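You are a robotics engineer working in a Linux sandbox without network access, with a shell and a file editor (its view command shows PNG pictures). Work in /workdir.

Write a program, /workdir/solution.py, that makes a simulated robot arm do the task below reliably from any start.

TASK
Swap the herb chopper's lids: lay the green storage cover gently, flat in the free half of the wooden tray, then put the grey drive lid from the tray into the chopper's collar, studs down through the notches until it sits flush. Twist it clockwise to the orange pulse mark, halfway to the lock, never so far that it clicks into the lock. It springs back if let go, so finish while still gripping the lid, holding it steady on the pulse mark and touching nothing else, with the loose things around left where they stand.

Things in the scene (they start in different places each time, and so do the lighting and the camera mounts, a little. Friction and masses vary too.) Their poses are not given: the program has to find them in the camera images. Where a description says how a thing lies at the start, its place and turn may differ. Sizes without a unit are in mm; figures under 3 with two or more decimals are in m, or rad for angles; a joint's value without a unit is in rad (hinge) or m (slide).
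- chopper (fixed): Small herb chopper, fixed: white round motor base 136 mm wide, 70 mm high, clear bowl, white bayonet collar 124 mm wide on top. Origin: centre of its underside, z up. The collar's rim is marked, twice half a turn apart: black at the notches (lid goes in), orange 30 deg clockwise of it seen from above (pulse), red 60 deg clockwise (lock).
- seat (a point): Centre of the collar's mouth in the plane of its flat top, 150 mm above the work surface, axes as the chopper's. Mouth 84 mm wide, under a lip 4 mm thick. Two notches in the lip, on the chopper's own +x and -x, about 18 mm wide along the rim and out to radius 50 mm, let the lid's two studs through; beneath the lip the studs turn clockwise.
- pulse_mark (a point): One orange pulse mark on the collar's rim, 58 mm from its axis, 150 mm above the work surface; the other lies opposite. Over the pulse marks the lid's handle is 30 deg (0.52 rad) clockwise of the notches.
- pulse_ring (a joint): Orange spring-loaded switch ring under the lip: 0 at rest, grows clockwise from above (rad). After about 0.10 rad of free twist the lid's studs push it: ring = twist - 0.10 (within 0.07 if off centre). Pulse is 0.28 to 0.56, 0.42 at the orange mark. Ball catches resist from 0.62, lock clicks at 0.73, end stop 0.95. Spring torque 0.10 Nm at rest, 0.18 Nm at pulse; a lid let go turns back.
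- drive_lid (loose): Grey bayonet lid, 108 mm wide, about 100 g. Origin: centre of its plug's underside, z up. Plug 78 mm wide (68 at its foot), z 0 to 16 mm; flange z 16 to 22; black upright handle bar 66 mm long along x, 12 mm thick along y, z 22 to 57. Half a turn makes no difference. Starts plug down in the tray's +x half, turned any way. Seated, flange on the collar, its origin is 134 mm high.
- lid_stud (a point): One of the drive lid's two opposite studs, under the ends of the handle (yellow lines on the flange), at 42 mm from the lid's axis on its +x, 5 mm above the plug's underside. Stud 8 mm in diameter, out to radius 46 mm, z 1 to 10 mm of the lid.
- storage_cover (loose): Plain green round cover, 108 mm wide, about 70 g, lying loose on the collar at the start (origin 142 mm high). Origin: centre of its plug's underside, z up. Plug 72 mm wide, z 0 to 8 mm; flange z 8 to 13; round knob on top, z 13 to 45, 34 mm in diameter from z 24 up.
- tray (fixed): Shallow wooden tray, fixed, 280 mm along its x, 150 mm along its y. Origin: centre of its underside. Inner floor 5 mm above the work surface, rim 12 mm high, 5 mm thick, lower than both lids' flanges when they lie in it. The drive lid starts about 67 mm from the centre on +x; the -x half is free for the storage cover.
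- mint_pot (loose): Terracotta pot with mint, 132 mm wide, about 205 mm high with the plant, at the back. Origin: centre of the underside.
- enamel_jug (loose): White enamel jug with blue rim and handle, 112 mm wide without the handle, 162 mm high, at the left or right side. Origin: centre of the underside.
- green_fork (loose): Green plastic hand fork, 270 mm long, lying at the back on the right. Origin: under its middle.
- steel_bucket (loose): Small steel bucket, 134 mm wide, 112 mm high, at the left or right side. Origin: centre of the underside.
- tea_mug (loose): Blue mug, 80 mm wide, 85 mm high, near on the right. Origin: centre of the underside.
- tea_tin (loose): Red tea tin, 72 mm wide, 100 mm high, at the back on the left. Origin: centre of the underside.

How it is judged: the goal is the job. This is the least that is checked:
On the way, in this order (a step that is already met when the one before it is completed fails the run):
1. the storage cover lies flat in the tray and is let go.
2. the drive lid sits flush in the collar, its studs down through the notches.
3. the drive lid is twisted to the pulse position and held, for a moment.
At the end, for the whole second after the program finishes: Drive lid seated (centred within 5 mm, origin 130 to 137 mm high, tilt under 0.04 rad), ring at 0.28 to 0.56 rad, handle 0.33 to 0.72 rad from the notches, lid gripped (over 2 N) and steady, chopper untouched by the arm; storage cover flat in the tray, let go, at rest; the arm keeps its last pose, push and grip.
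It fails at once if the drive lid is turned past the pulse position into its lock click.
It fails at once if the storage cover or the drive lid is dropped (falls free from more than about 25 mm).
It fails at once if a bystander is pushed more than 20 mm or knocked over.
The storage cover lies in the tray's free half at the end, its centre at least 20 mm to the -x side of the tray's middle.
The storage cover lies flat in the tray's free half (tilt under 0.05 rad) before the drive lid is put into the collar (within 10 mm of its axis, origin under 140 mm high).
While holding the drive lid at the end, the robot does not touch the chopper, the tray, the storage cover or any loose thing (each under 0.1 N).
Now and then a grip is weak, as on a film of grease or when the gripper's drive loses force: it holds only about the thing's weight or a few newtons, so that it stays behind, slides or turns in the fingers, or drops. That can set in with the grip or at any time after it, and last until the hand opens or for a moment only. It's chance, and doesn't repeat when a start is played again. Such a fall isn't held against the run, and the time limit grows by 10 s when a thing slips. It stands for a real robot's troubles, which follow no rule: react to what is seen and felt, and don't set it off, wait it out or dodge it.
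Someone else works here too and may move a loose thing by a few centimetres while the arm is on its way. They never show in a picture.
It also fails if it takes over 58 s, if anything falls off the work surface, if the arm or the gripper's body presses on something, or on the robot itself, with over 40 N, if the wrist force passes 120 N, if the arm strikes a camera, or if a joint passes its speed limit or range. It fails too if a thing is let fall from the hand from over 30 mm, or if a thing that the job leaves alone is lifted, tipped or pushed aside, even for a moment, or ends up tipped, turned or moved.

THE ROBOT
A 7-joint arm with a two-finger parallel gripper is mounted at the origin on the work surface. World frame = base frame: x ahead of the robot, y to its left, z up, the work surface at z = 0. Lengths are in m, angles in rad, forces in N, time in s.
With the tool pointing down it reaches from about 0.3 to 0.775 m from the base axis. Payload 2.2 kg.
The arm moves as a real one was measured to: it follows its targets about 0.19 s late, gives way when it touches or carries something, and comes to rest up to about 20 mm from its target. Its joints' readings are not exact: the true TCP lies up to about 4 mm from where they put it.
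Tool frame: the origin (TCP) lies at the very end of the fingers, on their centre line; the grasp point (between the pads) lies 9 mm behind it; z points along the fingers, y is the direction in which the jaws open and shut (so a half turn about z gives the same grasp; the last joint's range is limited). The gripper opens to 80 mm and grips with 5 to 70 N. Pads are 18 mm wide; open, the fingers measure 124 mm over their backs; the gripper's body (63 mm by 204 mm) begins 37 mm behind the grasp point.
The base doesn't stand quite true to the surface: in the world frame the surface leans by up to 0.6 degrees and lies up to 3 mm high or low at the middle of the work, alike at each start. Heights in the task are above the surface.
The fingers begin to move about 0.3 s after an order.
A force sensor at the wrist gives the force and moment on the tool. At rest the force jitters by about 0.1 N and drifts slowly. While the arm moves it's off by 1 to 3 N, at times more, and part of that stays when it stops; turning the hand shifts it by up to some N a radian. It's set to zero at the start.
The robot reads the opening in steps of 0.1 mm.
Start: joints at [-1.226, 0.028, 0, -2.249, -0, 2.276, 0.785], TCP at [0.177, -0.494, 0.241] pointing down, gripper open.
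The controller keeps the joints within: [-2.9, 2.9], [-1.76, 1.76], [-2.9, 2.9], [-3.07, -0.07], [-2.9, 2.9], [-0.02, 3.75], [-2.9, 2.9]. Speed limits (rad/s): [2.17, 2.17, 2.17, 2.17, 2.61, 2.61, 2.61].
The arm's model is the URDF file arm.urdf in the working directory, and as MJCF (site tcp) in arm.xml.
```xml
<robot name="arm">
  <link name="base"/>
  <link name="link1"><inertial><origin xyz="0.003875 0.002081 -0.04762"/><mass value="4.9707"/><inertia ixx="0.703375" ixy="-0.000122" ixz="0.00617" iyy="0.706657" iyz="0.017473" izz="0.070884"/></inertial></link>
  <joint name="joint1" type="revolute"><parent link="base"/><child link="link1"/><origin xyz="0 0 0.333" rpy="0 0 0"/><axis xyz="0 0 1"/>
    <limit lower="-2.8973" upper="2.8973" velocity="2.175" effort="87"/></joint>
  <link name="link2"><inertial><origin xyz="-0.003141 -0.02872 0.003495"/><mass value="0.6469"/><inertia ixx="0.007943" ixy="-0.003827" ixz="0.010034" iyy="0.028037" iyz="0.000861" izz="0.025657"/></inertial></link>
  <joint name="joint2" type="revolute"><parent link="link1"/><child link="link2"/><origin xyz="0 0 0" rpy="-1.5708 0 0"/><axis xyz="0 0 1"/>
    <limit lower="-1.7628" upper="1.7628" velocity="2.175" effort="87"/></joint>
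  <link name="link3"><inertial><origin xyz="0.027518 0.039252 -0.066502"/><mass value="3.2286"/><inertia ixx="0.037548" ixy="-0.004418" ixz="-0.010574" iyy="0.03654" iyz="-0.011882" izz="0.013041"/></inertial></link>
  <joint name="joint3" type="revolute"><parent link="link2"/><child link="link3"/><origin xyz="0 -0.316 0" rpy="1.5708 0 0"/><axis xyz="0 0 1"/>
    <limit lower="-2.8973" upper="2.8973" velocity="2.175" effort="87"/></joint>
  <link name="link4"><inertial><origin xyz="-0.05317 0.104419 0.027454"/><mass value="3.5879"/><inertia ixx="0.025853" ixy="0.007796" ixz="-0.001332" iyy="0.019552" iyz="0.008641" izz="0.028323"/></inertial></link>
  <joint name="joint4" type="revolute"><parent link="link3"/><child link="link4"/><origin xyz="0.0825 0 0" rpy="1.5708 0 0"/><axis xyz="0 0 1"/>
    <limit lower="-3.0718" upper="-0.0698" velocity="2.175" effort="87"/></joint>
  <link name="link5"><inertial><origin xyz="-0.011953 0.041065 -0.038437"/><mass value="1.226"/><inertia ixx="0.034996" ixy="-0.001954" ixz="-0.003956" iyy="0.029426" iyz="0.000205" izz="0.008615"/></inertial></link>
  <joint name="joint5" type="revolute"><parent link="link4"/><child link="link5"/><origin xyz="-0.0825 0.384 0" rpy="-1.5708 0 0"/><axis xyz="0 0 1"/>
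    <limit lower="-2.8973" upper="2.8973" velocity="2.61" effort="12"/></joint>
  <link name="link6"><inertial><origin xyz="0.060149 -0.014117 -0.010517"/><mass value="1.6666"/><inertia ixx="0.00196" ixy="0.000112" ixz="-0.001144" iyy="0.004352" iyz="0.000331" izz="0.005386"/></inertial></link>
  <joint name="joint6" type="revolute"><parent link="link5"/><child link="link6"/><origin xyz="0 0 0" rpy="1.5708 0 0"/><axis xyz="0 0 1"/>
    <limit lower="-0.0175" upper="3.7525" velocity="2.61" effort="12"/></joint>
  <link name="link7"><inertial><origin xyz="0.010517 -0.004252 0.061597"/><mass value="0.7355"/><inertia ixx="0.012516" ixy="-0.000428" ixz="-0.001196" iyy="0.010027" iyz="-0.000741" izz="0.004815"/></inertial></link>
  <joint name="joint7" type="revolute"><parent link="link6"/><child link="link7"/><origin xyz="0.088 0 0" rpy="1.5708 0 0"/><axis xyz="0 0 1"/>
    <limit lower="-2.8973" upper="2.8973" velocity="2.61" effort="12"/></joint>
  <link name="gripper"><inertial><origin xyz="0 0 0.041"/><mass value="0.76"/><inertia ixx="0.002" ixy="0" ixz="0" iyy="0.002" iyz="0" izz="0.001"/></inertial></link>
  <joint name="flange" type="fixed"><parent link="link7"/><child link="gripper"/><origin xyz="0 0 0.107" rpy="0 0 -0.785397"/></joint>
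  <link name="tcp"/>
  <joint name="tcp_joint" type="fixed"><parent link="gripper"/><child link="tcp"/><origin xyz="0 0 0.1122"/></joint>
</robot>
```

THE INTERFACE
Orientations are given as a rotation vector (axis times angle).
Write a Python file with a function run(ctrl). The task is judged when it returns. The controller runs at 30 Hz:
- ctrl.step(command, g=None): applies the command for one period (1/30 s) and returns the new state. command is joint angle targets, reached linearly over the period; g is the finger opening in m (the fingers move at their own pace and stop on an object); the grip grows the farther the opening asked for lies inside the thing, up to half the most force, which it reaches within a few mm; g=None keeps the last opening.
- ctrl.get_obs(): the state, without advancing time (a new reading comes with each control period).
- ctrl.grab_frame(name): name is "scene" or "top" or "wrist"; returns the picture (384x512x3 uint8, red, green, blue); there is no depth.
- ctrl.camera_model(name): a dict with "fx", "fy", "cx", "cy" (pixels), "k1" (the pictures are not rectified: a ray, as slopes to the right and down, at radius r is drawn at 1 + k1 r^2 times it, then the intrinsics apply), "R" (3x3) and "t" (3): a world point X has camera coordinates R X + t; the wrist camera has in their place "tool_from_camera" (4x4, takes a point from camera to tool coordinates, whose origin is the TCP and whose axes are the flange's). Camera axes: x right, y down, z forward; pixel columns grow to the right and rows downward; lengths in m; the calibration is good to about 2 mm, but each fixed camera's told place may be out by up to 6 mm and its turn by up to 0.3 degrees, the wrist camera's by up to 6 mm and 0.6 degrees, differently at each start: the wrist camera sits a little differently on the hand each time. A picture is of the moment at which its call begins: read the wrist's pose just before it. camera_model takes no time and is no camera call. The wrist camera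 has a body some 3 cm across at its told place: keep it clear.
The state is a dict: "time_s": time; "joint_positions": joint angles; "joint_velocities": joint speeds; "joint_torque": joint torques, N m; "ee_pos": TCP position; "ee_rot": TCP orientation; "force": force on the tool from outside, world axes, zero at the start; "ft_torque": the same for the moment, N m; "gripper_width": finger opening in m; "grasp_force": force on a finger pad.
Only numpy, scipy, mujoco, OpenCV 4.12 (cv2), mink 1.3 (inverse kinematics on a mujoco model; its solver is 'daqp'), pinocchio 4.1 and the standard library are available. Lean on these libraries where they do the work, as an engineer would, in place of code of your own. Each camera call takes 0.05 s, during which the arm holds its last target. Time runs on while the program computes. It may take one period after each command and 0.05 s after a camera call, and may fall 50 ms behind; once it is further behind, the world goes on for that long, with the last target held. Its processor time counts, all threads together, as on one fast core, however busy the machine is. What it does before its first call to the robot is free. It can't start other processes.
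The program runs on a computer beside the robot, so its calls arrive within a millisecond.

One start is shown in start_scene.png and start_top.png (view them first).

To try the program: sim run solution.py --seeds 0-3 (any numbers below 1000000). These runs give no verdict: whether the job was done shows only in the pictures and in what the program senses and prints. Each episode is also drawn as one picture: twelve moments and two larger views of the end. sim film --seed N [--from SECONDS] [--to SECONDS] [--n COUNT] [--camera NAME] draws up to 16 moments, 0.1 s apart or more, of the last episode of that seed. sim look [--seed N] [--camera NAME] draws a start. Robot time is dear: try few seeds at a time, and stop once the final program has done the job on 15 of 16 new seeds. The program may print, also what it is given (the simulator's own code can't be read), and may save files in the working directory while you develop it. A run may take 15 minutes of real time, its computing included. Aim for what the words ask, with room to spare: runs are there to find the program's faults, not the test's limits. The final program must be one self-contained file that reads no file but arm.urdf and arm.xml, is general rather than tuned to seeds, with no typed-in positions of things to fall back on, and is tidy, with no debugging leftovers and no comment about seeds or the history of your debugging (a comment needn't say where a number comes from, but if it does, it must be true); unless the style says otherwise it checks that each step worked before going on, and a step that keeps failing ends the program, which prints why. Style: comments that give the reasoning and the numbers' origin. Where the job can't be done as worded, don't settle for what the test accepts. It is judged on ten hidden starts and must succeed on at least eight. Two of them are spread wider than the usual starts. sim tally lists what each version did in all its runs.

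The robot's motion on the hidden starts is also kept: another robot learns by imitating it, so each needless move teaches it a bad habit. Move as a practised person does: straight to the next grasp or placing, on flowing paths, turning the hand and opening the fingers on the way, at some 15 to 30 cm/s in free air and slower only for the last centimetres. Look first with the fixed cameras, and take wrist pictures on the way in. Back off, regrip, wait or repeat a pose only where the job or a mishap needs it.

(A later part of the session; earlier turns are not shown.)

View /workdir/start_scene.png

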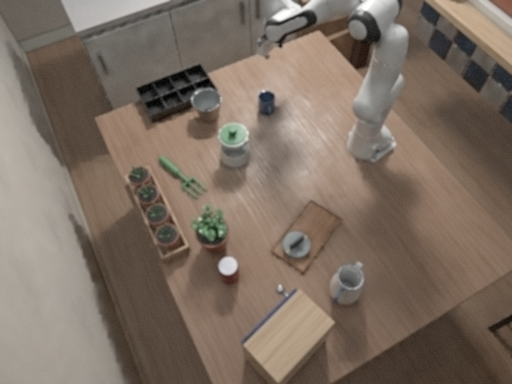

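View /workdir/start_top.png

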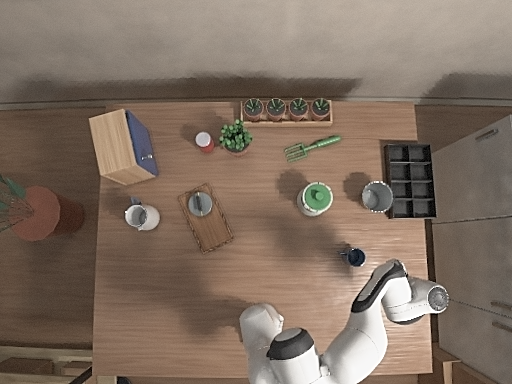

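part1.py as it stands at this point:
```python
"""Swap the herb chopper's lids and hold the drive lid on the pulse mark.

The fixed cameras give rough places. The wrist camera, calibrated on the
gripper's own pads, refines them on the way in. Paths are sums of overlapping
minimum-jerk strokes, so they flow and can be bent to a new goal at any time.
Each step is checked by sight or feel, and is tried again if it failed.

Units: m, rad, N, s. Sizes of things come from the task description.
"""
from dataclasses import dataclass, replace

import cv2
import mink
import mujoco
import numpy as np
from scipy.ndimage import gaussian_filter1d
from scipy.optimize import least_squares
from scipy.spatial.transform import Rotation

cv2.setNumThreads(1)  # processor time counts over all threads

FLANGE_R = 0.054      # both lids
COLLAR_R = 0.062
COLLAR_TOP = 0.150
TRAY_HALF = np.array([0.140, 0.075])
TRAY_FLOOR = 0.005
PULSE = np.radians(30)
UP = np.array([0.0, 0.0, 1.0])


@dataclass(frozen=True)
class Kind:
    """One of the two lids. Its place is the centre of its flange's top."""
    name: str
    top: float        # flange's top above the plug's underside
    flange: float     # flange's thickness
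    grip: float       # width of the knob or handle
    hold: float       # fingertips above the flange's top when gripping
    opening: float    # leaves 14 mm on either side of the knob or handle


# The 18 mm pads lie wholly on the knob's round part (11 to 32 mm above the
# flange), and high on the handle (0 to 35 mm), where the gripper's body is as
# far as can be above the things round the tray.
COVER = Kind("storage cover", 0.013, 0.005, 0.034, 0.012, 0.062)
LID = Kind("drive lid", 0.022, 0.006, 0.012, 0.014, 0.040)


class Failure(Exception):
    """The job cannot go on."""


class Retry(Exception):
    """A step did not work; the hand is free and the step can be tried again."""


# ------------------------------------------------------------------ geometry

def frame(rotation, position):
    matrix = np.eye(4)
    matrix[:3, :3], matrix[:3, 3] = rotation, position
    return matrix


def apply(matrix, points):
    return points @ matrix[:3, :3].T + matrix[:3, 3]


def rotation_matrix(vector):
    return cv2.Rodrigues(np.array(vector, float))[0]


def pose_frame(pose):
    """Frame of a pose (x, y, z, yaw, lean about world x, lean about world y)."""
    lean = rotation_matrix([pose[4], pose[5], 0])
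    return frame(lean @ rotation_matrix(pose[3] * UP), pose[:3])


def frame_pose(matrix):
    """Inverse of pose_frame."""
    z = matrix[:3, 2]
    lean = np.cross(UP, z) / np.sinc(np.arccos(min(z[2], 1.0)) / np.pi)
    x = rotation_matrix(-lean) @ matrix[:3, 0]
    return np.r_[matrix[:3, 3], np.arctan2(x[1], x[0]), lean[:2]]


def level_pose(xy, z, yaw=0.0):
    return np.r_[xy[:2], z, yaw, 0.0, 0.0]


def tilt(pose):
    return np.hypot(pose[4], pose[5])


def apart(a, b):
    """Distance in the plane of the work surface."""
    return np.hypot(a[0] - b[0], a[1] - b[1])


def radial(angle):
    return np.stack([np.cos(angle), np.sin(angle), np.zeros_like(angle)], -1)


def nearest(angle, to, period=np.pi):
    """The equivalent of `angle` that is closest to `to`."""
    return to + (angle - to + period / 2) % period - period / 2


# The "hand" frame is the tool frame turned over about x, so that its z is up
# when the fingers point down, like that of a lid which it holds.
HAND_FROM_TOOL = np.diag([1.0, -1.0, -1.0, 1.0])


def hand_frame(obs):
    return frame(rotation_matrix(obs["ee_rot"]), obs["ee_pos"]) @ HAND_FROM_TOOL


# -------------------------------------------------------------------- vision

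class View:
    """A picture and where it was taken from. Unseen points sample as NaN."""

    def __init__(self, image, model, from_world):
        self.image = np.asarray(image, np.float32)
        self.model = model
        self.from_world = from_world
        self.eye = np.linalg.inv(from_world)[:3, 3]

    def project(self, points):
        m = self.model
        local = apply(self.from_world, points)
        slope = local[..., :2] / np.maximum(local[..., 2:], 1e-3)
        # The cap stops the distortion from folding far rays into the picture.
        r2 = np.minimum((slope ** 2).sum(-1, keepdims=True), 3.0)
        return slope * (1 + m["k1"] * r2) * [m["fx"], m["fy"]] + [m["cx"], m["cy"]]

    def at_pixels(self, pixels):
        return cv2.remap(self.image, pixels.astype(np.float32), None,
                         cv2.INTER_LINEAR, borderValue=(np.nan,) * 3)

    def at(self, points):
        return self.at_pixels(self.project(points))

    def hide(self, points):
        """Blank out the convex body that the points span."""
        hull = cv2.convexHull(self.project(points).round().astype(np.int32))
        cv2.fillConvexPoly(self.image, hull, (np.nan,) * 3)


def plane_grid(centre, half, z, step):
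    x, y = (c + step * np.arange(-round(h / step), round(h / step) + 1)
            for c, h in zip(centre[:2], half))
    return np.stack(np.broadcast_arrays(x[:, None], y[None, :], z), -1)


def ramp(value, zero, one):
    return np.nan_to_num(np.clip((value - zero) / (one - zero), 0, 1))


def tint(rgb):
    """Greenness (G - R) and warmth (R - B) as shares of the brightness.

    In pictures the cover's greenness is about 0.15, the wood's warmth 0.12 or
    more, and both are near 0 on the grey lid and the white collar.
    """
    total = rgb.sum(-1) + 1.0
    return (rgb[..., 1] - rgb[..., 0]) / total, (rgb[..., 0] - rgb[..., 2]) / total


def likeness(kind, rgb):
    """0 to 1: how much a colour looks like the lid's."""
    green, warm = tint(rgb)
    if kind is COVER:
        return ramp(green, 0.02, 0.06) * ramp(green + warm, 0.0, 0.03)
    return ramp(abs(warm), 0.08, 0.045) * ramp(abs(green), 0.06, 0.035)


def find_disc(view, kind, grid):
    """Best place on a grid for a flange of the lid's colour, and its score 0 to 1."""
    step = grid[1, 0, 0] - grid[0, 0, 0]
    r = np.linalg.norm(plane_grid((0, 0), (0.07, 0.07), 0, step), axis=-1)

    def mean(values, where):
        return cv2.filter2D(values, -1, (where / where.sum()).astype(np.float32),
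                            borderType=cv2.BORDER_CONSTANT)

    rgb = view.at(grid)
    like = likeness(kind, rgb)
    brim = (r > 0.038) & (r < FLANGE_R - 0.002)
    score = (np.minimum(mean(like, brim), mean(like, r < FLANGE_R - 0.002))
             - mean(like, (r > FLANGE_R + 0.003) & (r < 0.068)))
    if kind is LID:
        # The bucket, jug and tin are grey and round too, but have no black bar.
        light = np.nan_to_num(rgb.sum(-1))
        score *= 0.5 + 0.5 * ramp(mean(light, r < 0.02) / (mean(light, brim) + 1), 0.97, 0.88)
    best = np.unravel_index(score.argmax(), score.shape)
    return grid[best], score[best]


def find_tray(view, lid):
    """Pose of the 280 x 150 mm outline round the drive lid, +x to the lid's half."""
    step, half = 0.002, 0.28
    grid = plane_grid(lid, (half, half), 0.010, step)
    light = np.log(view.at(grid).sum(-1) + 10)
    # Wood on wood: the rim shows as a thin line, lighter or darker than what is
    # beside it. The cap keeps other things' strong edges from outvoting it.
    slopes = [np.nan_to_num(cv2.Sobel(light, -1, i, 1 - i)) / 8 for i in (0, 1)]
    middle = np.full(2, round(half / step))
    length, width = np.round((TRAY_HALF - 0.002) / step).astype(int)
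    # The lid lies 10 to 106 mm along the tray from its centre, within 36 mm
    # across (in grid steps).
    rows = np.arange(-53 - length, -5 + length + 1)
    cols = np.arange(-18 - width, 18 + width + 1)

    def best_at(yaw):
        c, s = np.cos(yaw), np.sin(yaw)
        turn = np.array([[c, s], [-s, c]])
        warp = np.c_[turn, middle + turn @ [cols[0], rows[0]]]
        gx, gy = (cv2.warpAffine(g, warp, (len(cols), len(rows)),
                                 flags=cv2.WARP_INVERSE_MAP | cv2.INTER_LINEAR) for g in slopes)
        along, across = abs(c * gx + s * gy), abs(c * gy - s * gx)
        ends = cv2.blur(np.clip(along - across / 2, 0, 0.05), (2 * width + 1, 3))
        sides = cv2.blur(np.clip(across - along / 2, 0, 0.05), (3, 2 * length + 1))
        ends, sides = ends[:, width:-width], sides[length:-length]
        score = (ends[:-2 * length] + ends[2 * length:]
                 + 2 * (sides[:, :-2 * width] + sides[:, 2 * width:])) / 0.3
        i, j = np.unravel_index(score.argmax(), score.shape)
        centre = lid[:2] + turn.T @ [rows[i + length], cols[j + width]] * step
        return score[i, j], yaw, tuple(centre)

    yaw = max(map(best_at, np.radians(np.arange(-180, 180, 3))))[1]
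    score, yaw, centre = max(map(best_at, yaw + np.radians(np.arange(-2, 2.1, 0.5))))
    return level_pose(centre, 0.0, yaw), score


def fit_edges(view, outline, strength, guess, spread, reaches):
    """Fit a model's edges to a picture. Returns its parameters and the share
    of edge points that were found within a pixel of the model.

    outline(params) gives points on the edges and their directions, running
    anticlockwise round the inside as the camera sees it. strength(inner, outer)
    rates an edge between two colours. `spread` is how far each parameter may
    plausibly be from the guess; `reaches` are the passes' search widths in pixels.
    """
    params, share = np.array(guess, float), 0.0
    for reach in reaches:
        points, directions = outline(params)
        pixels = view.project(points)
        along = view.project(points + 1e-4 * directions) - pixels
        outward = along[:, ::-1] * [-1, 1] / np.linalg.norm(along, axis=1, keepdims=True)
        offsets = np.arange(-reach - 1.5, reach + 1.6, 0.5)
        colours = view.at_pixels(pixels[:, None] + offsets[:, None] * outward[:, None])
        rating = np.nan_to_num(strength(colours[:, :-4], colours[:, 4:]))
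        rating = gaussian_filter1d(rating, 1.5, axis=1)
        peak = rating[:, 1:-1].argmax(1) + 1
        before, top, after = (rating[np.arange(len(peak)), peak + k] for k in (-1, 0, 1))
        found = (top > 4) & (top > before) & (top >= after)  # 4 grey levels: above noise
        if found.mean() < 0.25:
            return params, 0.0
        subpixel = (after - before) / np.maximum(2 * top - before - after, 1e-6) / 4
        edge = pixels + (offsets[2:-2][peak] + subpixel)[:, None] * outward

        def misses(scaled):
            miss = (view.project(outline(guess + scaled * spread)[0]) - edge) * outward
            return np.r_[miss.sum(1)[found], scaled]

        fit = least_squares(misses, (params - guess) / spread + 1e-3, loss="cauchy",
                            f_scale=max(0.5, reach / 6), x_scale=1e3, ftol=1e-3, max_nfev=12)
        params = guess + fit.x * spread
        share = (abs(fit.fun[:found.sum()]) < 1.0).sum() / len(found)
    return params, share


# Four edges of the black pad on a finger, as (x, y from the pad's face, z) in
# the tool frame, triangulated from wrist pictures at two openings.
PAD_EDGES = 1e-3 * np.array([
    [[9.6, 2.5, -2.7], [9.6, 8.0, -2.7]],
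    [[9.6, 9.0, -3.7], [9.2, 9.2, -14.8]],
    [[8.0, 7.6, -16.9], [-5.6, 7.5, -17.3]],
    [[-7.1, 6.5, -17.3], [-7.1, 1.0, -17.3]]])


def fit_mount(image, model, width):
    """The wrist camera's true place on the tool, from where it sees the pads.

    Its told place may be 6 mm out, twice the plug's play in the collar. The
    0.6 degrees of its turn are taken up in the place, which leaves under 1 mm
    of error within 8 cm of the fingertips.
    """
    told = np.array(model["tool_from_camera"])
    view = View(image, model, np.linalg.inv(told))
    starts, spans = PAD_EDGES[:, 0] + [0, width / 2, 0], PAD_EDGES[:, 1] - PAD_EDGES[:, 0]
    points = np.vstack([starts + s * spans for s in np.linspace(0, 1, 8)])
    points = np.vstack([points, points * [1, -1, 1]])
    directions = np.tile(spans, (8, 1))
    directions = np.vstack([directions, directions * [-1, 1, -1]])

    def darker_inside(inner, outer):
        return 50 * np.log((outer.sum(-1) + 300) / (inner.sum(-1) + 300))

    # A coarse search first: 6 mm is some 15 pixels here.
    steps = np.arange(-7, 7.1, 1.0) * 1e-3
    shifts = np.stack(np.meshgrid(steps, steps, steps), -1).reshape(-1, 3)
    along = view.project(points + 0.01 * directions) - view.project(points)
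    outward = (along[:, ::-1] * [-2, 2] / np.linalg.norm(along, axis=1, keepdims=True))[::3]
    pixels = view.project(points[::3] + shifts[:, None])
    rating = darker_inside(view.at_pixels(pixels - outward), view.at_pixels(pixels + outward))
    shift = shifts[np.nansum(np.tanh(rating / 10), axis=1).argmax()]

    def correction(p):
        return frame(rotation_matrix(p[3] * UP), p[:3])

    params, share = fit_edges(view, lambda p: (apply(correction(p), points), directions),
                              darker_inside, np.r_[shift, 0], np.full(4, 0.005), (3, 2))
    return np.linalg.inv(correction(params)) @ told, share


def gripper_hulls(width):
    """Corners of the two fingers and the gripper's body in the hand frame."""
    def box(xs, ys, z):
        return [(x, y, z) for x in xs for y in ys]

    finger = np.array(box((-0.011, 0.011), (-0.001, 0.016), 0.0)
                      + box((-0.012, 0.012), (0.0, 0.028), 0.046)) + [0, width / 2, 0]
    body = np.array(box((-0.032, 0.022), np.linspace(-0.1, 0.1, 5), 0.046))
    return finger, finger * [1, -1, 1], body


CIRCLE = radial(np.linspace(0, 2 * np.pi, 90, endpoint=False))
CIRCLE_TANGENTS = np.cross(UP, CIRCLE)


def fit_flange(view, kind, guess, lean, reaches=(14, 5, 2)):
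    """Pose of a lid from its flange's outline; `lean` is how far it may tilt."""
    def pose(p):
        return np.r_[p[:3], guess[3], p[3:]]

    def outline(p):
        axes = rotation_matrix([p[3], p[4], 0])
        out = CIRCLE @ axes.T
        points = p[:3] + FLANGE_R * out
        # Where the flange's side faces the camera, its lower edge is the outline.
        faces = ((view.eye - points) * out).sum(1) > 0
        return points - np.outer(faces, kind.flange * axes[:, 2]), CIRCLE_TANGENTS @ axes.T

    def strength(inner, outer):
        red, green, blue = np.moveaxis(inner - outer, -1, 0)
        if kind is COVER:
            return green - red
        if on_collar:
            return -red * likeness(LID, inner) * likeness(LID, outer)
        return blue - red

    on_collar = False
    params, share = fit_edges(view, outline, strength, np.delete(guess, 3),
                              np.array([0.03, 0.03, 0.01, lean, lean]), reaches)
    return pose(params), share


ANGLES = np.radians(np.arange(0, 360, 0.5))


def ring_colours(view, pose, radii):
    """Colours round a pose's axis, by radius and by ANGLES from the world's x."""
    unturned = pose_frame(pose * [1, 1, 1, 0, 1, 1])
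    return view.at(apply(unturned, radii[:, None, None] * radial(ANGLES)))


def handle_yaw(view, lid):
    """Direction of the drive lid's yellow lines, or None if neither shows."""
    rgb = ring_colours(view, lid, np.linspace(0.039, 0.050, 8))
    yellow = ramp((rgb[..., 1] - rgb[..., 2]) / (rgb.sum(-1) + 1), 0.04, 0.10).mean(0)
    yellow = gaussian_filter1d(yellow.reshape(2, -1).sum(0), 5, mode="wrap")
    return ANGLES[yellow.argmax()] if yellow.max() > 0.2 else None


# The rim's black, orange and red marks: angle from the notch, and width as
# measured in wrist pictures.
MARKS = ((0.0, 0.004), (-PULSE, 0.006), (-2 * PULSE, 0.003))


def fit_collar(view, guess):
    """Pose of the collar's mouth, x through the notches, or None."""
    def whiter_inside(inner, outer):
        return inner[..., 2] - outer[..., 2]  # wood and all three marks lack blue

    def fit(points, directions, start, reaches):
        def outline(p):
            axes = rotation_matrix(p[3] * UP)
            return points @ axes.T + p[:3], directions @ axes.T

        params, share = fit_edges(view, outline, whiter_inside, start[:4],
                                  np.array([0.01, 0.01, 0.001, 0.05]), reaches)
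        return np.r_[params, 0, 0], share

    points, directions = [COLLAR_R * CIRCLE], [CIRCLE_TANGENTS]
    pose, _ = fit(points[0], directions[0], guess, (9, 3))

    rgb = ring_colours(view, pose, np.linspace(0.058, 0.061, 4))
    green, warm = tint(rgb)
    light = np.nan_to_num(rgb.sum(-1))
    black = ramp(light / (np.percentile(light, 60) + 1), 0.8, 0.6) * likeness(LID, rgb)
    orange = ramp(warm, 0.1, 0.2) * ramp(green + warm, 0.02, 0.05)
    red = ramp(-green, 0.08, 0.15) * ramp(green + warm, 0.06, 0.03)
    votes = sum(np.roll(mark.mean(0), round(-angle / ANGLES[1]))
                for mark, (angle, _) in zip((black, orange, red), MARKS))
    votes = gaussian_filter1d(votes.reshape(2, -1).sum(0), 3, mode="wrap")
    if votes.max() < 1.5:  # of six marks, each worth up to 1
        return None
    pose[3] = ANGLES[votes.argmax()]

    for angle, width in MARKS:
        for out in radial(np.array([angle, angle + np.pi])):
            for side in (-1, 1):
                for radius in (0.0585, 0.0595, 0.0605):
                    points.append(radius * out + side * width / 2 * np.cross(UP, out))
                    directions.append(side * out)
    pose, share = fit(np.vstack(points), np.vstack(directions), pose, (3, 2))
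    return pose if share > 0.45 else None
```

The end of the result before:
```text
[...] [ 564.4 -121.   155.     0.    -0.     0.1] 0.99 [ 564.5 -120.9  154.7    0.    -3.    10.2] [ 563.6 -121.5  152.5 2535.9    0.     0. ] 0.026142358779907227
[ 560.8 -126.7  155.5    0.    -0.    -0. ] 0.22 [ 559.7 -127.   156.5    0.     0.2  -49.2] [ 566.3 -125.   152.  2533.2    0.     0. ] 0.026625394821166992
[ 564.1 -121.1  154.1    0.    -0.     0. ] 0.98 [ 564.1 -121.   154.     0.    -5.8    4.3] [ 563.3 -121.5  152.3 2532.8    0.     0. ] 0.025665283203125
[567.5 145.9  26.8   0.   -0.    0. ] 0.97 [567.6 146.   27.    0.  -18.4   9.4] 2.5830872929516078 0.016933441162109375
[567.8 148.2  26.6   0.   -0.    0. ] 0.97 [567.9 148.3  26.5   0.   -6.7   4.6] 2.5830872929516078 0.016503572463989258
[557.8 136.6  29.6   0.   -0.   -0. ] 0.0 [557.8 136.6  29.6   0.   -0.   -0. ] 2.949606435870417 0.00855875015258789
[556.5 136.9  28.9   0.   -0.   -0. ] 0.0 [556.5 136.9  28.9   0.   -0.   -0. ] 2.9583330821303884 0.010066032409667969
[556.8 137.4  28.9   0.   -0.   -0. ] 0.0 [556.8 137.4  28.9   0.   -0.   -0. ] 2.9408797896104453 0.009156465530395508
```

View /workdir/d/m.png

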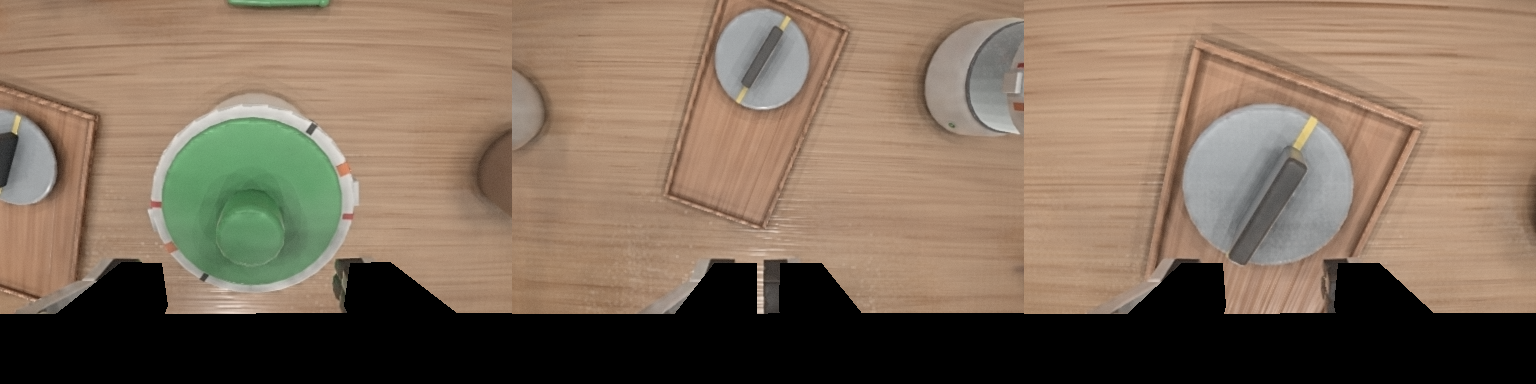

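```bash
cd /workdir; sed -i 's/directions = np.tile(spans, (8, 1))/directions = np.tile(-spans, (8, 1))/' part1.py
sed -i 's/^    if i<5:/    c=find_disc(v,COVER,plane_grid(c,(.13,.13),.155,.003))[0] if i<5 else c; l=find_disc(v,LID,plane_grid(l,(.13,.13),.027,.003))[0] if i>4 else l\n    if i<5:/' t1.py; python t1.py | grep -v '^   '
```

```text
mount [3.4 4.4 1.9] -1.8 0.734375 0.031
mount [ 4.  -1.3  3.6] 9.9 0.984375 0.021
mount [ 5.5 -0.1  0.9] -9.8 0.96875 0.018
mount [-3.1 -0.5 -1.3] -1.2 0.71875 0.019
mount [0.2 0.4 4.3] -0.1 0.84375 0.017
mount [-0.1  0.6 -2.9] 5.3 1.0 0.019
mount [ 0.8 -1.1  6. ] 3.5 1.0 0.018
mount [0.8 2.5 3.1] 4.1 0.90625 0.019
[-0.1  0.7 -2.9] 6.554082310167342 1.0
[-0.1  0.7 -2.9] 6.3614383555868175 1.0
[-0.1  0.7 -2.9] 6.517809761770249 1.0
[-0.1  0.6 -2.9] 6.2472514988149035 1.0
[-0.2  0.6 -2.7] 2.080746987010088 0.984375
[-0.3  0.6 -2.5] 0.39935540434603783 0.96875
[-0.2  0.6 -2.7] 5.890017033537871 0.96875
[-0.2  0.6 -2.7] 5.849282151013814 1.0
[-0.2  0.6 -2.7] 5.918987394502994 1.0
[-0.2  0.6 -2.7] 6.433530461397532 1.0
[ 557.5 -129.2  152.4    0.    -0.     0. ] 1.0 [ 557.5 -129.1  152.3    0.    -2.6    1.9] [ 556.7 -129.5  151.1 2524.9    0.     0. ] 0.03318381309509277
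[ 557.9 -128.7  153.4    0.    -0.     0. ] 0.98 [ 557.9 -128.6  153.2    0.    -6.9    6.2] [ 557.  -129.1  151.2 2527.1    0.     0. ] 0.03240656852722168
[ 558.1 -128.5  153.9    0.    -0.     0.1] 0.99 [ 558.2 -128.4  153.6    0.    -4.1    9.6] [ 557.4 -129.   151.4 2529.4    0.     0. ] 0.032266855239868164
[ 558.3 -128.3  153.7    0.    -0.     0.1] 0.97 [ 558.4 -128.2  153.6    0.    -3.1    9.7] [ 557.3 -128.9  151.  2526.7    0.     0. ] 0.03359055519104004
[ 557.8 -128.6  152.9    0.    -0.     0. ] 0.97 [ 557.8 -128.6  152.9    0.    -5.1    2.3] [ 557.  -129.1  151.1 2526.2    0.     0. ] 0.03229260444641113
[561.6 137.4  25.9   0.   -0.    0. ] 0.97 [561.6 137.5  26.1   0.  -16.8   6.3] 2.5830872929516078 0.02030158042907715
[561.6 140.6  25.6   0.   -0.    0. ] 0.98 [561.7 140.6  25.4   0.   -6.7   7.1] 2.5743606466916362 0.021648645401000977
[561.6 141.   25.2   0.   -0.    0. ] 0.94 [561.6 141.1  25.2   0.   -2.7   1.4] 2.5743606466916362 0.021068811416625977
[561.4 141.2  25.3   0.   -0.   -0. ] 0.91 [561.4 141.3  25.4   0.   -4.3  -3. ] 2.5743606466916362 0.02107071876525879
[561.3 141.3  25.3   0.   -0.   -0. ] 0.88 [561.3 141.3  25.3   0.   -2.5  -1.7] 2.5743606466916362 0.01896071434020996
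```

```bash
cd /workdir; python - <<'E'
s=open('part1.py').read()
s=s.replace('''        if on_collar:
            return -red * likeness(LID, inner) * likeness(LID, outer)
        return blue - red

    on_collar = False
''','''        if not on_collar:
            return blue - red
        # Grey on white differs in brightness only, and the white rim's own edge
        # against the wood must not pass for the lid's.
        not_white = ramp(inner.sum(-1) / own_light, 1.2, 1.1)
        return (blue - red - red * likeness(LID, outer)) * not_white

    if on_collar:
        light = ring_colours(view, guess, np.array([0.042])).sum(-1)
        own_light = np.percentile(np.nan_to_num(light), 70) + 1
''').replace("lean, reaches=(14, 5, 2)):","lean, reaches, on_collar=False):")
s=s.replace("        share = (abs(fit.fun[:found.sum()]) < 1.0).sum() / len(found)","        in_sight = found | np.isfinite(colours).all((1, 2))\n        share = (abs(fit.fun[:found.sum()]) < 1.0).sum() / in_sight.sum()").replace("of edge points that were found","of the edge in sight that was found")
s=s.replace("minimum-jerk strokes","smooth strokes")
open('part1.py','w').write(s)
E
cat > part2.py <<'E'


def clearances(view, tray, place, yaws):
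    """For each yaw of the hand, low over `place`, the gap from the gripper's
    body and camera to anything outside the tray that is not wood."""
    step, half = 0.004, 0.2
    grid = plane_grid(place, (half, half), 0.085, step)
    green, warm = tint(cv2.blur(view.at(grid), (3, 3)))
    wood = (warm > 0.07) & (green < -0.02) & (green > -0.2)
    in_tray = (abs(apply(np.linalg.inv(pose_frame(tray)), grid)[..., :2]) < TRAY_HALF).all(-1)
    gap = step * cv2.distanceTransform((wood | in_tray).astype(np.uint8), cv2.DIST_L2, 5)
    body = np.array([(x, y, 0) for x in (-0.03, 0.03) for y in np.linspace(-0.102, 0.102, 9)]
                    + [(0.088, 0, 0)])
    cells = np.array([(body @ rotation_matrix(yaw * UP).T + half) / step for yaw in yaws])
    cells = cells.round().astype(int)
    return gap[cells[..., 0], cells[..., 1]].min(1)


# -------------------------------------------------------------------- motion

PERIOD = 1 / 30
SPEED = 0.29          # in free air
CREEP = 0.03          # onto a surface
RAMP = 0.6            # time to reach full speed
TURN_LEVER = 0.23     # m of travel that take as long as 1 rad of turn


def eased(t, rise):
    """Distance covered by time t at a speed that goes smoothly from 0 to 1."""
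    s = min(max(t / rise, 0.0), 1.0)
    return rise * (s ** 3 - s ** 4 / 2) + max(t - rise, 0.0)


def stroke_time(change):
    length = max(np.linalg.norm(change[:3]), TURN_LEVER * np.linalg.norm(change[3:]))
    if length > SPEED * RAMP:
        return length / SPEED + RAMP
    return max(2 * np.sqrt(length * RAMP / SPEED), 0.3)


def vertical(dz):
    return np.array([0, 0, dz, 0, 0, 0.0])


class Path:
    """The hand's planned pose: a start plus strokes that may overlap in time."""

    def __init__(self, pose, now):
        self.start, self.goal = pose.copy(), pose.copy()
        self.end = now
        self.strokes = []

    def at(self, t):
        return self.start + sum(stroke(t) for stroke in self.strokes)

    def add(self, change, begin, duration=None, rise=RAMP):
        """Add a stroke and return the time at which it ends."""
        duration = duration or stroke_time(change)
        rise = min(rise, duration / 2)
        span = duration - rise
        self.strokes.append(lambda t: change * (
            (eased(t - begin, rise) - eased(t - begin - span, rise)) / span))
        self.goal = self.goal + change
        self.end = max(self.end, begin + duration)
        return begin + duration

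    def braked(self, now, duration=0.4):
        """A new path that slows to a stop from this one's present speed."""
        speed = (self.at(now + 0.01) - self.at(now)) / 0.01
        path = Path(self.at(now), now + duration)
        path.strokes.append(lambda t: speed * (t - now - eased(t - now, duration)))
        path.goal += speed * duration / 2
        return path


class Arm:
    """Makes the soft, late, sticky arm follow a Path to about a millimetre.

    Logged joint torques fit a spring and damper on each joint plus another pair
    at the flange, acting on a target some 0.06 s old, against dry friction and a
    steady bias (joint 5's friction is a guess from its neighbours'). The torque
    that a motion needs is turned into a target offset through that spring.
    """
    JOINT_SPRING = np.diag([40, 30, 50, 25, 35, 25, 10.0])
    JOINT_DAMPER = np.diag([4, 6, 5, 5, 3, 2, 1.0])
    FLANGE_SPRING = np.diag([400, 400, 400, 15, 15, 15.0])
    FLANGE_DAMPER = np.diag([37, 37, 37, 2, 2, 2.0])
    FRICTION = np.array([0.95, 1.1, 0.63, 0.82, 0.7, 0.74, 0.52])
    BIAS = np.array([-0.32, -1.6, 0, 0.58, 0, -0.3, 0])
    LEAD = PERIOD + 0.06
    USED = [0, 1, 3, 4, 5, 6]  # joint 3 stays at 0, the elbow upright

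    def __init__(self, ctrl):
        self.model = mujoco.MjModel.from_xml_path("arm.xml")
        self.ik = mink.Configuration(self.model)
        self.reach = mink.FrameTask("tcp", "site", position_cost=1.0, orientation_cost=1.0)
        self.elbow = mink.PostureTask(self.model, cost=[0, 0, 0.1, 0, 0, 0, 0])
        self.elbow.set_target(np.zeros(7))
        self.limits = [mink.ConfigurationLimit(self.model, min_distance_from_limits=0.05)]
        self.ctrl = ctrl
        self.obs = ctrl.get_obs()
        self.ik.update(np.array(self.obs["joint_positions"]))
        self.path = Path(self.pose, self.now)
        self.opening = None
        self.trim = np.zeros(7)   # integral of the error, in joint angles
        self.servo = np.ones(6)   # 0 for the pose's parts that a contact decides
        self.press = 0.0          # downward force

    @property
    def now(self):
        return self.obs["time_s"]

    @property
    def soon(self):
        """The first moment of the path that has not been commanded yet."""
        return self.now + self.LEAD

    @property
    def pose(self):
        return frame_pose(hand_frame(self.obs))

    @property
    def width(self):
        return self.obs["gripper_width"]

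    def step(self, before_picture=False):
        # A picture holds the target for 0.05 s, so aim at that pause's middle.
        t = self.soon + (0.04 if before_picture else 0.0)
        last, pose, following = (self.path.at(t + k * PERIOD) for k in (-1, 0, 1))
        self.reach.set_target(mink.SE3.from_matrix(pose_frame(pose) @ HAND_FROM_TOOL))
        for _ in range(2):
            self.ik.integrate_inplace(mink.solve_ik(
                self.ik, [self.reach, self.elbow], 1.0, "daqp", 1e-5, limits=self.limits), 1.0)

        model, data = self.model, self.ik.data
        tcp, flange, inertial = np.zeros((6, 7)), np.zeros((6, 7)), np.zeros(7)
        mujoco.mj_forward(model, data)
        mujoco.mj_jacSite(model, data, tcp[:3], tcp[3:], model.site("tcp").id)
        mujoco.mj_jacBody(model, data, flange[:3], flange[3:], model.body("gripper").id)
        to_joints = np.zeros((7, 6))
        to_joints[self.USED] = np.linalg.pinv(tcp[[0, 1, 2, 5, 3, 4]][:, self.USED], 1e-2)

        error = self.path.at(self.now) - self.pose
        error[3] = nearest(error[3], 0.0, 2 * np.pi)
        error = to_joints @ (error * self.servo)
        self.trim = np.clip(self.trim + 3 * PERIOD * np.clip(error, -0.01, 0.01), -0.03, 0.03)
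        speed = to_joints @ (following - last) / (2 * PERIOD)
        mujoco.mj_mulM(model, data, inertial,
                       to_joints @ (following - 2 * pose + last) / PERIOD ** 2)
        # Only 90 % of the friction is made up for, or the arm would hunt.
        torque = ((self.JOINT_DAMPER + flange.T @ self.FLANGE_DAMPER @ flange) @ speed
                  + 0.9 * self.FRICTION * np.tanh(speed / 0.015 + error / 0.006)
                  + inertial + self.BIAS - self.press * tcp[2])
        spring = self.JOINT_SPRING + flange.T @ self.FLANGE_SPRING @ flange
        target = self.ik.q + 0.5 * error + self.trim + np.linalg.solve(spring, torque)
        self.obs = self.ctrl.step(target, self.opening)

    def picture(self, camera):
        """A picture, and the arm's state at its moment."""
        state = self.ctrl.get_obs()
        image = self.ctrl.grab_frame(camera)
        self.obs = self.ctrl.get_obs()
        return image, state

    def wait(self, done, limit):
        """Step until done() or for `limit` seconds; returns done()."""
        deadline = self.now + limit
        while not done() and self.now < deadline:
            self.step()
        return done()

    def finish(self):
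        while self.now < self.path.end:
            self.step()

    def brake(self):
        self.path = self.path.braked(self.now)

    def lean_on(self, force):
        """Stop here and press down, leaving the hand's place to the contact."""
        self.path = Path(np.r_[self.pose[:3], self.path.goal[3:]], self.now)
        self.servo[:3], self.press = 0.0, force

    def rise(self, height):
        self.servo[:], self.press = 1.0, 0.0
        if height > self.path.goal[2] + 1e-3:
            self.path.add(vertical(height - self.path.goal[2]), self.soon)

    def cross(self, goal, height):
        """Plan to go up to `height` and across to above `goal`.

        The corner is rounded by overlapping the strokes, but the hand has risen
        some 17 mm, out of the collar or the tray, before it moves sideways.
        """
        leaving = 0.3 if height > self.path.goal[2] + 0.02 else 0.0
        self.rise(height)
        change = (goal - self.path.goal) * [1, 1, 0, 1, 1, 1]
        self.path.add(change, max(self.soon + leaving, self.path.end - 0.9 * RAMP))

    def descend(self, height):
        """Plan to curve down out of the crossing, so that the end is vertical."""
        change = vertical(height - self.path.goal[2])
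        overlap = min(0.9 * RAMP, stroke_time(change) - 0.2)
        self.path.add(change, max(self.soon, self.path.end - overlap))

    def creep(self, distance, speed=CREEP):
        """Plan a slow last stretch down, taking over as the descent dies away."""
        self.path.add(vertical(-distance), max(self.soon, self.path.end - 0.25),
                      distance / speed + 0.2, rise=0.2)

    def bend(self, change):
        """Shift the end of the planned motion."""
        self.path.add(change, self.soon)


# ----------------------------------------------------------------------- job

CARRY_HEIGHT = 0.185  # of a carried lid's underside: above the collar and the jug
FIRM = 15.0           # a sound grip reads about 35 N
MAX_TRIES = 4         # for each step


class Job:
    def __init__(self, ctrl):
        self.arm = Arm(ctrl)
        self.cameras = {name: ctrl.camera_model(name) for name in ("top", "scene", "wrist")}
        self.mount = np.array(self.cameras["wrist"]["tool_from_camera"])
        self.mount_share = 0.0
        self.place = {}           # each lid's pose, missing while it is lost
        self.top_view = self.tray = self.collar = self.held = None
        self.collar_seen = False
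        self.cover_stowed = False

    # ---- looking

    def fixed_view(self, name):
        model = self.cameras[name]
        return View(self.arm.picture(name)[0], model, frame(model["R"], model["t"]))

    def wrist_view(self):
        """A wrist picture with the gripper blanked out, and the hand's frame."""
        self.arm.step(before_picture=True)
        image, state = self.arm.picture("wrist")
        model, hand, width = self.cameras["wrist"], hand_frame(state), state["gripper_width"]
        if self.mount_share < 0.9 and width > 0.079:
            # Glare or a dark thing behind a pad spoils a fit: keep the best.
            mount, share = fit_mount(image, model, width)
            if share > self.mount_share:
                self.mount, self.mount_share = mount, share
        view = View(image, model, np.linalg.inv(hand @ HAND_FROM_TOOL @ self.mount))
        for hull in gripper_hulls(width):
            view.hide(apply(hand, hull))
        return view, hand

    def on_collar(self, pose):
        return pose[2] > COLLAR_TOP - 0.02 and apart(pose, self.collar) < COLLAR_R

    def survey(self):
        """Rough places of both lids and the tray, before the arm moves."""
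        self.top_view = view = self.fixed_view("top")
        for kind, z in ((COVER, COLLAR_TOP + COVER.flange), (LID, TRAY_FLOOR + LID.top)):
            centre, score = find_disc(view, kind, reach_grid(z))
            if score < 0.55:
                centre, score = find_disc(self.fixed_view("scene"), kind, reach_grid(z))
            if score < 0.55:
                raise Failure(f"the {kind.name} is nowhere to be seen")
            self.place[kind] = level_pose(centre, z)
        self.collar = level_pose(self.place[COVER], COLLAR_TOP)
        self.tray, score = find_tray(view, self.place[LID])
        if score < 0.3:
            raise Failure("no tray is to be seen round the drive lid")

    def measure(self, view, kind, guess):
        """A lying lid's pose from a wrist view, within 7 cm of a guess, or None."""
        centre, score = find_disc(view, kind, plane_grid(guess, (0.14, 0.14), guess[2], 0.003))
        if score < 0.25:
            return None
        on_collar = self.on_collar(guess)
        pose, share = fit_flange(view, kind, np.r_[centre, guess[3:]], 0.15, (14, 5, 2), on_collar)
        if share < 0.55:
            return None
        if kind is LID:
            yaw = handle_yaw(view, pose)
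            if yaw is None:
                return None
            pose[3] = yaw
        return pose

    def measure_collar(self, view, cover):
        """The rim shows all round the cover that lies on it."""
        collar = fit_collar(view, level_pose(cover, cover[2] - COVER.flange))
        if collar is None:
            return
        if not self.collar_seen:
            # The top camera's error is nearly the same all over the table.
            error = np.clip(cover[:2] - self.collar[:2], -0.016, 0.016)
            self.tray[:2] += error
            self.place[LID][:2] += error
        self.collar, self.collar_seen = collar, True

    def measure_held(self, view, hand, kind):
        """Update the lid's pose in the hand frame: it may slide or swing there."""
        in_hand = View(view.image, view.model, view.from_world @ hand)
        for reaches in ((5, 2), (30, 12, 5, 2)):
            pose, share = fit_flange(in_hand, kind, self.held, 0.1, reaches)
            if share > 0.5:
                self.held = levelled(pose)
                return

    def search(self, kind):
        """Find a lid that has slipped from the fingers, on the collar or below."""
        arm = self.arm
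        arm.rise(max(arm.pose[2] + 0.06, 0.15))
        arm.finish()
        for name in ("wrist", "top", "scene"):
            view = self.wrist_view()[0] if name == "wrist" else self.fixed_view(name)
            grids = (reach_grid(TRAY_FLOOR + kind.top),
                     plane_grid(self.collar, (0.11, 0.11), COLLAR_TOP + 0.01, 0.003))
            centre, score = max((find_disc(view, kind, grid) for grid in grids),
                                key=lambda found: found[1])
            if score > 0.4:
                self.place[kind] = level_pose(centre, centre[2], arm.pose[3])
                return
        arm.rise(arm.pose[2] + 0.06)
        raise Retry(f"the {kind.name} is not to be seen")

    # ---- handling

    def hand_yaw(self, yaw, place):
        """Of the two yaws half a turn apart, the nearer that joint 7 allows.

        The joint stands at 0.785 + bearing - yaw, so this range leaves room for
        the twist and keeps the camera from facing the forearm.
        """
        bearing = np.arctan2(place[1], place[0])
        centre = np.clip(self.arm.path.goal[3], bearing + 0.15, bearing + 0.85)
        return nearest(yaw, centre)

    def release(self, kind):
        self.arm.opening = kind.opening
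        if not self.arm.wait(lambda: self.arm.width > kind.grip + 0.006, 1.5):
            raise Failure("the fingers do not open")

    def grip(self, kind):
        """Close the fingers; if the grip is weak, open them and close them again."""
        arm = self.arm
        for _ in range(MAX_TRIES):
            arm.opening = 0.0
            arm.wait(lambda: arm.width < kind.grip + 0.002 or arm.obs["grasp_force"] > FIRM, 1.2)
            firm = arm.wait(lambda: arm.obs["grasp_force"] > 1.5 * FIRM
                            and arm.width < kind.grip + 0.002, 0.5)
            if abs(arm.width - kind.grip) > 0.004:
                break
            if firm:
                return
            print(f"weak grip on the {kind.name}: gripping again")
            self.release(kind)
        self.release(kind)
        raise Retry(f"the fingers did not get hold of the {kind.name}")

    def pick(self, kind):
        """Go to a lid, steering by wrist pictures on the way in, and grip it."""
        arm = self.arm
        if kind not in self.place:
            self.search(kind)

        def grasp_pose(yaw):
            place = levelled(self.place[kind])
            return np.r_[apply(pose_frame(place), kind.hold * UP), yaw, place[4:]]

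        place = self.place[kind]
        if kind is LID:
            goal = grasp_pose(self.hand_yaw(place[3], place))
        elif self.collar_seen:
            goal = grasp_pose(self.hand_yaw(arm.path.goal[3], place))
        else:
            goal = grasp_pose(np.arctan2(place[1], place[0]))
        # From 85 mm above the grasp the whole flange shows ahead of the fingers.
        # Anything but a hop within the tray has to clear the covered chopper.
        hop = apart(arm.pose, goal) < 0.02 or (self.in_tray(arm.pose) and self.in_tray(goal))
        arm.cross(goal, max(goal[2] + 0.085, 0.0 if hop else 0.23))

        descending, next_look, calm = False, arm.now, arm.obs["force"]
        while not descending or arm.now < arm.path.end - 0.3:  # the fingers start 0.3 s late
            near = apart(arm.pose, goal) < 0.15
            if near:
                arm.opening = kind.opening
            above = arm.pose[2] - goal[2]
            if arm.now >= next_look and above > 0.045 and (near or self.mount_share < 0.9):
                view, _ = self.wrist_view()
                next_look = arm.now + (0.2 if near else 0.4)
                seen = self.measure(view, kind, self.place[kind]) if near else None
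                if seen is not None:
                    self.place[kind] = seen
                    if kind is COVER and self.on_collar(seen) and tilt(seen) < LEVEL:
                        self.measure_collar(view, seen)
                    better = grasp_pose(self.hand_yaw(seen[3], seen) if kind is LID and not descending
                                        else nearest(seen[3], goal[3]) if kind is LID else goal[3])
                    arm.bend(better - goal)
                    goal = better
                    if not descending and self.collar_seen:
                        arm.descend(goal[2] + 0.015)
                        arm.creep(0.015, 2 * CREEP)
                        descending = True
            arm.step()
            if not descending and arm.now > arm.path.end + 0.6:
                del self.place[kind]
                raise Retry(f"the wrist camera cannot make out the {kind.name}")
            if np.linalg.norm(arm.obs["force"] - calm) > 12:
                arm.lean_on(0.0)
                raise Retry(f"the hand met something on its way to the {kind.name}")
        self.grip(kind)
        self.held = level_pose((0, 0), -kind.hold)

    def check_held(self, kind):
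        if self.arm.width < kind.grip - 0.005:
            self.arm.brake()
            self.arm.opening = kind.opening
            del self.place[kind]
            raise Retry(f"the {kind.name} slipped out of the fingers")

    def carry(self, kind, destination, slow):
        """Take the held lid to destination() and lower it until it bears,
        creeping for the last `slow` metres."""
        arm = self.arm

        def hand_goal():
            target = destination()
            goal = frame_pose(pose_frame(target) @ np.linalg.inv(pose_frame(self.held)))
            goal[3] = nearest(goal[3], target[3], 2 * np.pi)
            return goal

        goal = hand_goal()
        arm.cross(goal, CARRY_HEIGHT + kind.top + kind.hold)
        arm.descend(goal[2] + slow)
        arm.creep(slow + 0.015)  # well past where the surface is expected
        next_look, pushes = arm.now + 0.5, []
        while arm.now < arm.path.end + 0.3:
            self.check_held(kind)
            above = arm.pose[2] - goal[2]
            arriving = apart(arm.pose, goal) < 0.02 and above < slow + 0.015
            if arm.now >= next_look and not arriving:
                view, hand = self.wrist_view()
                next_look = arm.now + 0.3
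                self.measure_held(view, hand, kind)
                if kind is COVER:
                    self.watch_lid(view, hand)
                better = hand_goal()
                arm.bend(better - goal)
                goal = better
            arm.step()
            # The sensor is off by some newtons in motion, so a light touch
            # counts only if the hand also falls behind its path.
            pushes.append(arm.obs["force"][2])
            push = pushes[-1] - np.median(pushes[-30:])
            behind = arm.pose[2] - arm.path.at(arm.now)[2]
            if push > 12 or (arriving and push > 2.5 and behind > 0.001):
                break
        arm.lean_on(2.0)

    def held_pose(self):
        return frame_pose(hand_frame(self.arm.obs) @ pose_frame(self.held))

    # ---- the storage cover

    def to_tray(self, pose):
        return apply(np.linalg.inv(pose_frame(self.tray)), pose[:3])[:2]

    def in_tray(self, pose):
        return (abs(self.to_tray(pose)) < TRAY_HALF).all()

    def watch_lid(self, view, hand):
        """Keep track of the drive lid, past the held cover that goes beside it."""
        view.hide(apply(hand @ pose_frame(self.held), (FLANGE_R + 0.003) * CIRCLE))
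        seen = self.measure(view, LID, self.place[LID])
        if seen is not None and self.in_tray(seen):
            self.place[LID] = level_pose(seen, self.place[LID][2], seen[3])

    def cover_spot(self):
        """The point in the free half with most room for the cover: its 72 mm plug
        from the 5 mm rim, and its flange from the drive lid's."""
        spots = plane_grid((-0.07, 0), (0.03, 0.03), 0.0, 0.001).reshape(-1, 3)
        to_rim = (TRAY_HALF - 0.005 - 0.036 - abs(spots[:, :2])).min(1)
        to_lid = np.linalg.norm(spots[:, :2] - self.to_tray(self.place[LID]), axis=1) - 2 * FLANGE_R
        room = np.minimum(to_rim, to_lid) - 0.1 * abs(spots[:, 1])
        return apply(pose_frame(self.tray), spots[room.argmax()])

    def cover_yaw(self):
        """The cover is round, so lay it with the hand turned as the drive lid
        will need it, unless that brings the gripper's body near something."""
        spot = self.cover_spot()
        yaws = np.arctan2(spot[1], spot[0]) + np.arange(-1.6, 2.4, 0.05)
        room = np.minimum(clearances(self.top_view, self.tray, spot, yaws), 0.05)
        wanted = self.hand_yaw(self.place[LID][3], self.place[LID])
        return yaws[np.argmax(room - 0.012 * abs(yaws - wanted))]

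    def stow_cover(self):
        arm = self.arm
        yaw = self.cover_yaw()
        self.carry(COVER, lambda: level_pose(self.cover_spot(), TRAY_FLOOR + COVER.top, yaw), 0.016)
        self.place[COVER] = self.held_pose()
        self.release(COVER)
        # Check the cover from the way up, which is also the way to the drive lid.
        low = arm.pose[2]
        arm.rise(self.place[LID][2] + LID.hold + 0.085)
        arm.wait(lambda: arm.pose[2] > low + 0.02, 1.0)
        seen = self.measure(self.wrist_view()[0], COVER, self.place[COVER])
        if not self.stowed(seen):
            arm.finish()  # the fingers hide less of it from the top
            seen = self.measure(self.wrist_view()[0], COVER, self.place[COVER])
        if not self.stowed(seen):
            raise Retry("the storage cover does not lie flat in the tray's free half")
        self.place[COVER], self.cover_stowed = seen, True

    def stowed(self, cover):
        return (cover is not None and tilt(cover) < LEVEL and self.in_tray(cover)
                and self.to_tray(cover)[0] < -0.03)

    # ---- the drive lid

    def seated(self):
        """With its studs on the lip the lid would stand 15 mm higher."""
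        lid = self.held_pose()
        return apart(lid, self.collar) < 0.008 and lid[2] - LID.flange - self.collar[2] < 0.005

    def seat_lid(self):
        arm = self.arm
        self.collar[3] = self.hand_yaw(self.collar[3], self.collar)
        if self.seated():
            arm.lean_on(2.0)
            return
        self.carry(LID, lambda: self.collar + vertical(LID.flange), 0.024)
        if not self.seated():
            raise Failure("not seated")

    def twist_lid(self):
        arm = self.arm
        arm.path.add(np.array([0, 0, 0, self.collar[3] - PULSE - arm.path.goal[3], 0, 0]), arm.soon, 1.2)
        arm.finish()
        arm.wait(lambda: False, 0.5)
        view, hand = self.wrist_view()
        yaw = handle_yaw(view, self.held_pose())
        print("twist", nearest(self.collar[3] - yaw, 0), self.collar[3] - arm.pose[3])

    def run(self):
        self.survey()
        mishaps = []
        while True:
            try:
                if not self.cover_stowed:
                    self.pick(COVER)
                    self.stow_cover()
                self.pick(LID)
                self.seat_lid()
                self.twist_lid()
                return
            except Retry as mishap:
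                mishaps.append(str(mishap))
                if mishaps.count(str(mishap)) >= MAX_TRIES:
                    raise Failure(f"{mishap}, {MAX_TRIES} times") from None
                print(f"{self.arm.now:.1f} s: {mishap}: trying again")


def run(ctrl):
    job = Job(ctrl)
    try:
        job.run()
    except Failure as failure:
        print(f"giving up: {failure}")
        job.arm.brake()
        job.arm.finish()
E
python - <<'E'
s=open('/workdir/part1.py').read()
s=s.replace('''def apart(a, b):''','''def levelled(pose):
    """The pose without its tilt, if that is no more than measuring error."""
    return pose if tilt(pose) > LEVEL else pose * [1, 1, 1, 1, 0, 0]


def apart(a, b):''').replace('''UP = np''','''LEVEL = 0.045         # a measured tilt below this counts as flat
UP = np''',1).replace('''def ramp(value''','''def reach_grid(z):
    """A grid over all that the arm can reach ahead of itself."""
    return plane_grid((0.52, 0.0), (0.33, 0.6), z, 0.003)


def ramp(value''').replace('''    return grid[best], score[best]
''','''    # The peak is flat-topped: its centroid is finer than the grid.
    peak = np.maximum(score - score[best] + 0.1, 0) * (apart(grid.T, grid[best]).T < 0.015)
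    return np.tensordot(peak, grid, 2) / peak.sum(), score[best]


def find_handle(view, lid):
    """Rough direction of the drive lid's handle: its darkest diameter."""
    yaws = np.radians(np.arange(0, 180, 3))
    bar = lid[:3] + 0.02 * UP + np.linspace(-0.03, 0.03, 21)[:, None, None] * radial(yaws)
    light = np.nansum(view.at(bar), axis=(0, 2))
    return yaws[gaussian_filter1d(light, 3, mode="wrap").argmin()]
''').replace("dataclass, replace","dataclass")
p=open('/workdir/part2.py').read().replace('''        self.collar = level_pose(self.place[COVER]''','''        self.place[LID][3] = find_handle(view, self.place[LID])
        self.collar = level_pose(self.place[COVER]''')
open('/workdir/solution.py','w').write(s+p)
E
rm part2.py; mv part1.py d/
cat > devtail.py <<'E'

# ---- development logging (appended to solution.py as dev.py)
import pickle,time as _t
np.set_printoptions(precision=1,suppress=True,linewidth=200)
_L=[];_F=[];_E=[]
def _wrap(cls,name,post):
    f=getattr(cls,name)
    def g(self,*a,**k):
        r=f(self,*a,**k);post(self,a,r);return r
    setattr(cls,name,g)
def _ev(s,*a): _E.append((s.arm.now,)+tuple(x*1e3 if isinstance(x,np.ndarray) else x for x in a))
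_wrap(Arm,'step',lambda s,a,r:_L.append((s.obs,s.path.at(s.now),s.pose,s.opening)))
_wrap(Arm,'picture',lambda s,a,r:_F.append((a[0],)+r))
_wrap(Job,'survey',lambda s,a,r:_ev(s,'*survey',s.place[COVER][:2],s.place[LID][:4],s.tray[:4],'lid in tray',s.to_tray(s.place[LID])))
_wrap(Job,'measure',lambda s,a,r:_ev(s,'meas',a[1].name,r))
_wrap(Job,'measure_collar',lambda s,a,r:_ev(s,'collar',s.collar))
_wrap(Job,'measure_held',lambda s,a,r:_ev(s,'held',s.held,r))
_wrap(Job,'search',lambda s,a,r:_ev(s,'*search',s.place[a[0]]))
_wrap(Job,'grip',lambda s,a,r:_ev(s,'*grip',(s.arm.pose-s.place[a[0]])[:3],round(s.arm.width*1e3,1),round(s.arm.obs['grasp_force'],1),'in tray',s.to_tray(s.arm.pose)))
_wrap(Job,'carry',lambda s,a,r:_ev(s,'*down',s.held_pose()-(s.collar+vertical(.006) if a[0] is LID else 0),'held',s.held))
_wrap(Job,'stow_cover',lambda s,a,r:_ev(s,'*stowed',s.place[COVER][[2,4,5]],s.to_tray(s.place[COVER])))
_wrap(Job,'twist_lid',lambda s,a,r:_ev(s,'*end',s.held_pose()-s.collar-vertical(.006),'F',str(s.arm.obs['force']),'T',s.arm.obs['ft_torque'],round(s.arm.obs['grasp_force'],1),round(s.arm.width*1e3,1)))
_run=Job.run
def _r(s):
    try: _run(s)
    finally:
        n='d/r_%d.pkl'%(_t.time()*1e3%1e9)
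        print(n,'mount',(s.mount@np.linalg.inv(s.cameras['wrist']['tool_from_camera']))[:3,3]*1e3,round(s.mount_share,2))
        for e in _E:
            if e[1][0]=='*': print('%.1f'%e[0],*e[1:])
        pickle.dump((_L,_F,_E,s.cameras,s.mount),open(n,'wb'))
Job.run=_r
E
cat > go.sh <<'E'
cd /workdir; cat solution.py devtail.py $2 > dev.py; sim run dev.py --seeds $1
E
cat > show.py <<'E'
import pickle,sys,numpy as np,cv2
np.set_printoptions(precision=1,suppress=True,linewidth=200)
L,F,E,C,M=pickle.load(open(sys.argv[1],'rb'));a,b,k=map(float,sys.argv[2:5])
for e in E:
    if a<=e[0]<=b: print('%.2f'%e[0],*e[1:])
for i in range(1,len(L),int(k)):
    o,r,p,g=L[i]
    if a<=o['time_s']<=b: print('%.2f'%o['time_s'],p[:4]*1e3,'err',(p-r)*1e3,'v%.0f'%(1e3*np.linalg.norm((p-L[i-1][2])[:3])/(o['time_s']-L[i-1][0]['time_s'])),'F',o['force'],'%.2f w%.1f g%.1f'%(o['ft_torque'][2],o['gripper_width']*1e3,o['grasp_force']))
I=[cv2.putText(f[1].copy(),'%.2f'%f[2]['time_s'],(5,25),0,.8,(255,0,0),2) for f in F if a<=f[2]['time_s']<=b]
I=[I[int(i)] for i in np.linspace(0,len(I)-1,min(16,len(I)))];I+=[I[0]*0]*(-len(I)%4)
cv2.imwrite('d/m.png',cv2.resize(np.vstack([np.hstack(I[k:k+4]) for k in range(0,len(I),4)])[...,::-1],None,fx=.75,fy=.75,interpolation=cv2.INTER_AREA))
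E
sh go.sh 4; python show.py $(ls -t d/r_*|head -1) 0 60 4
```

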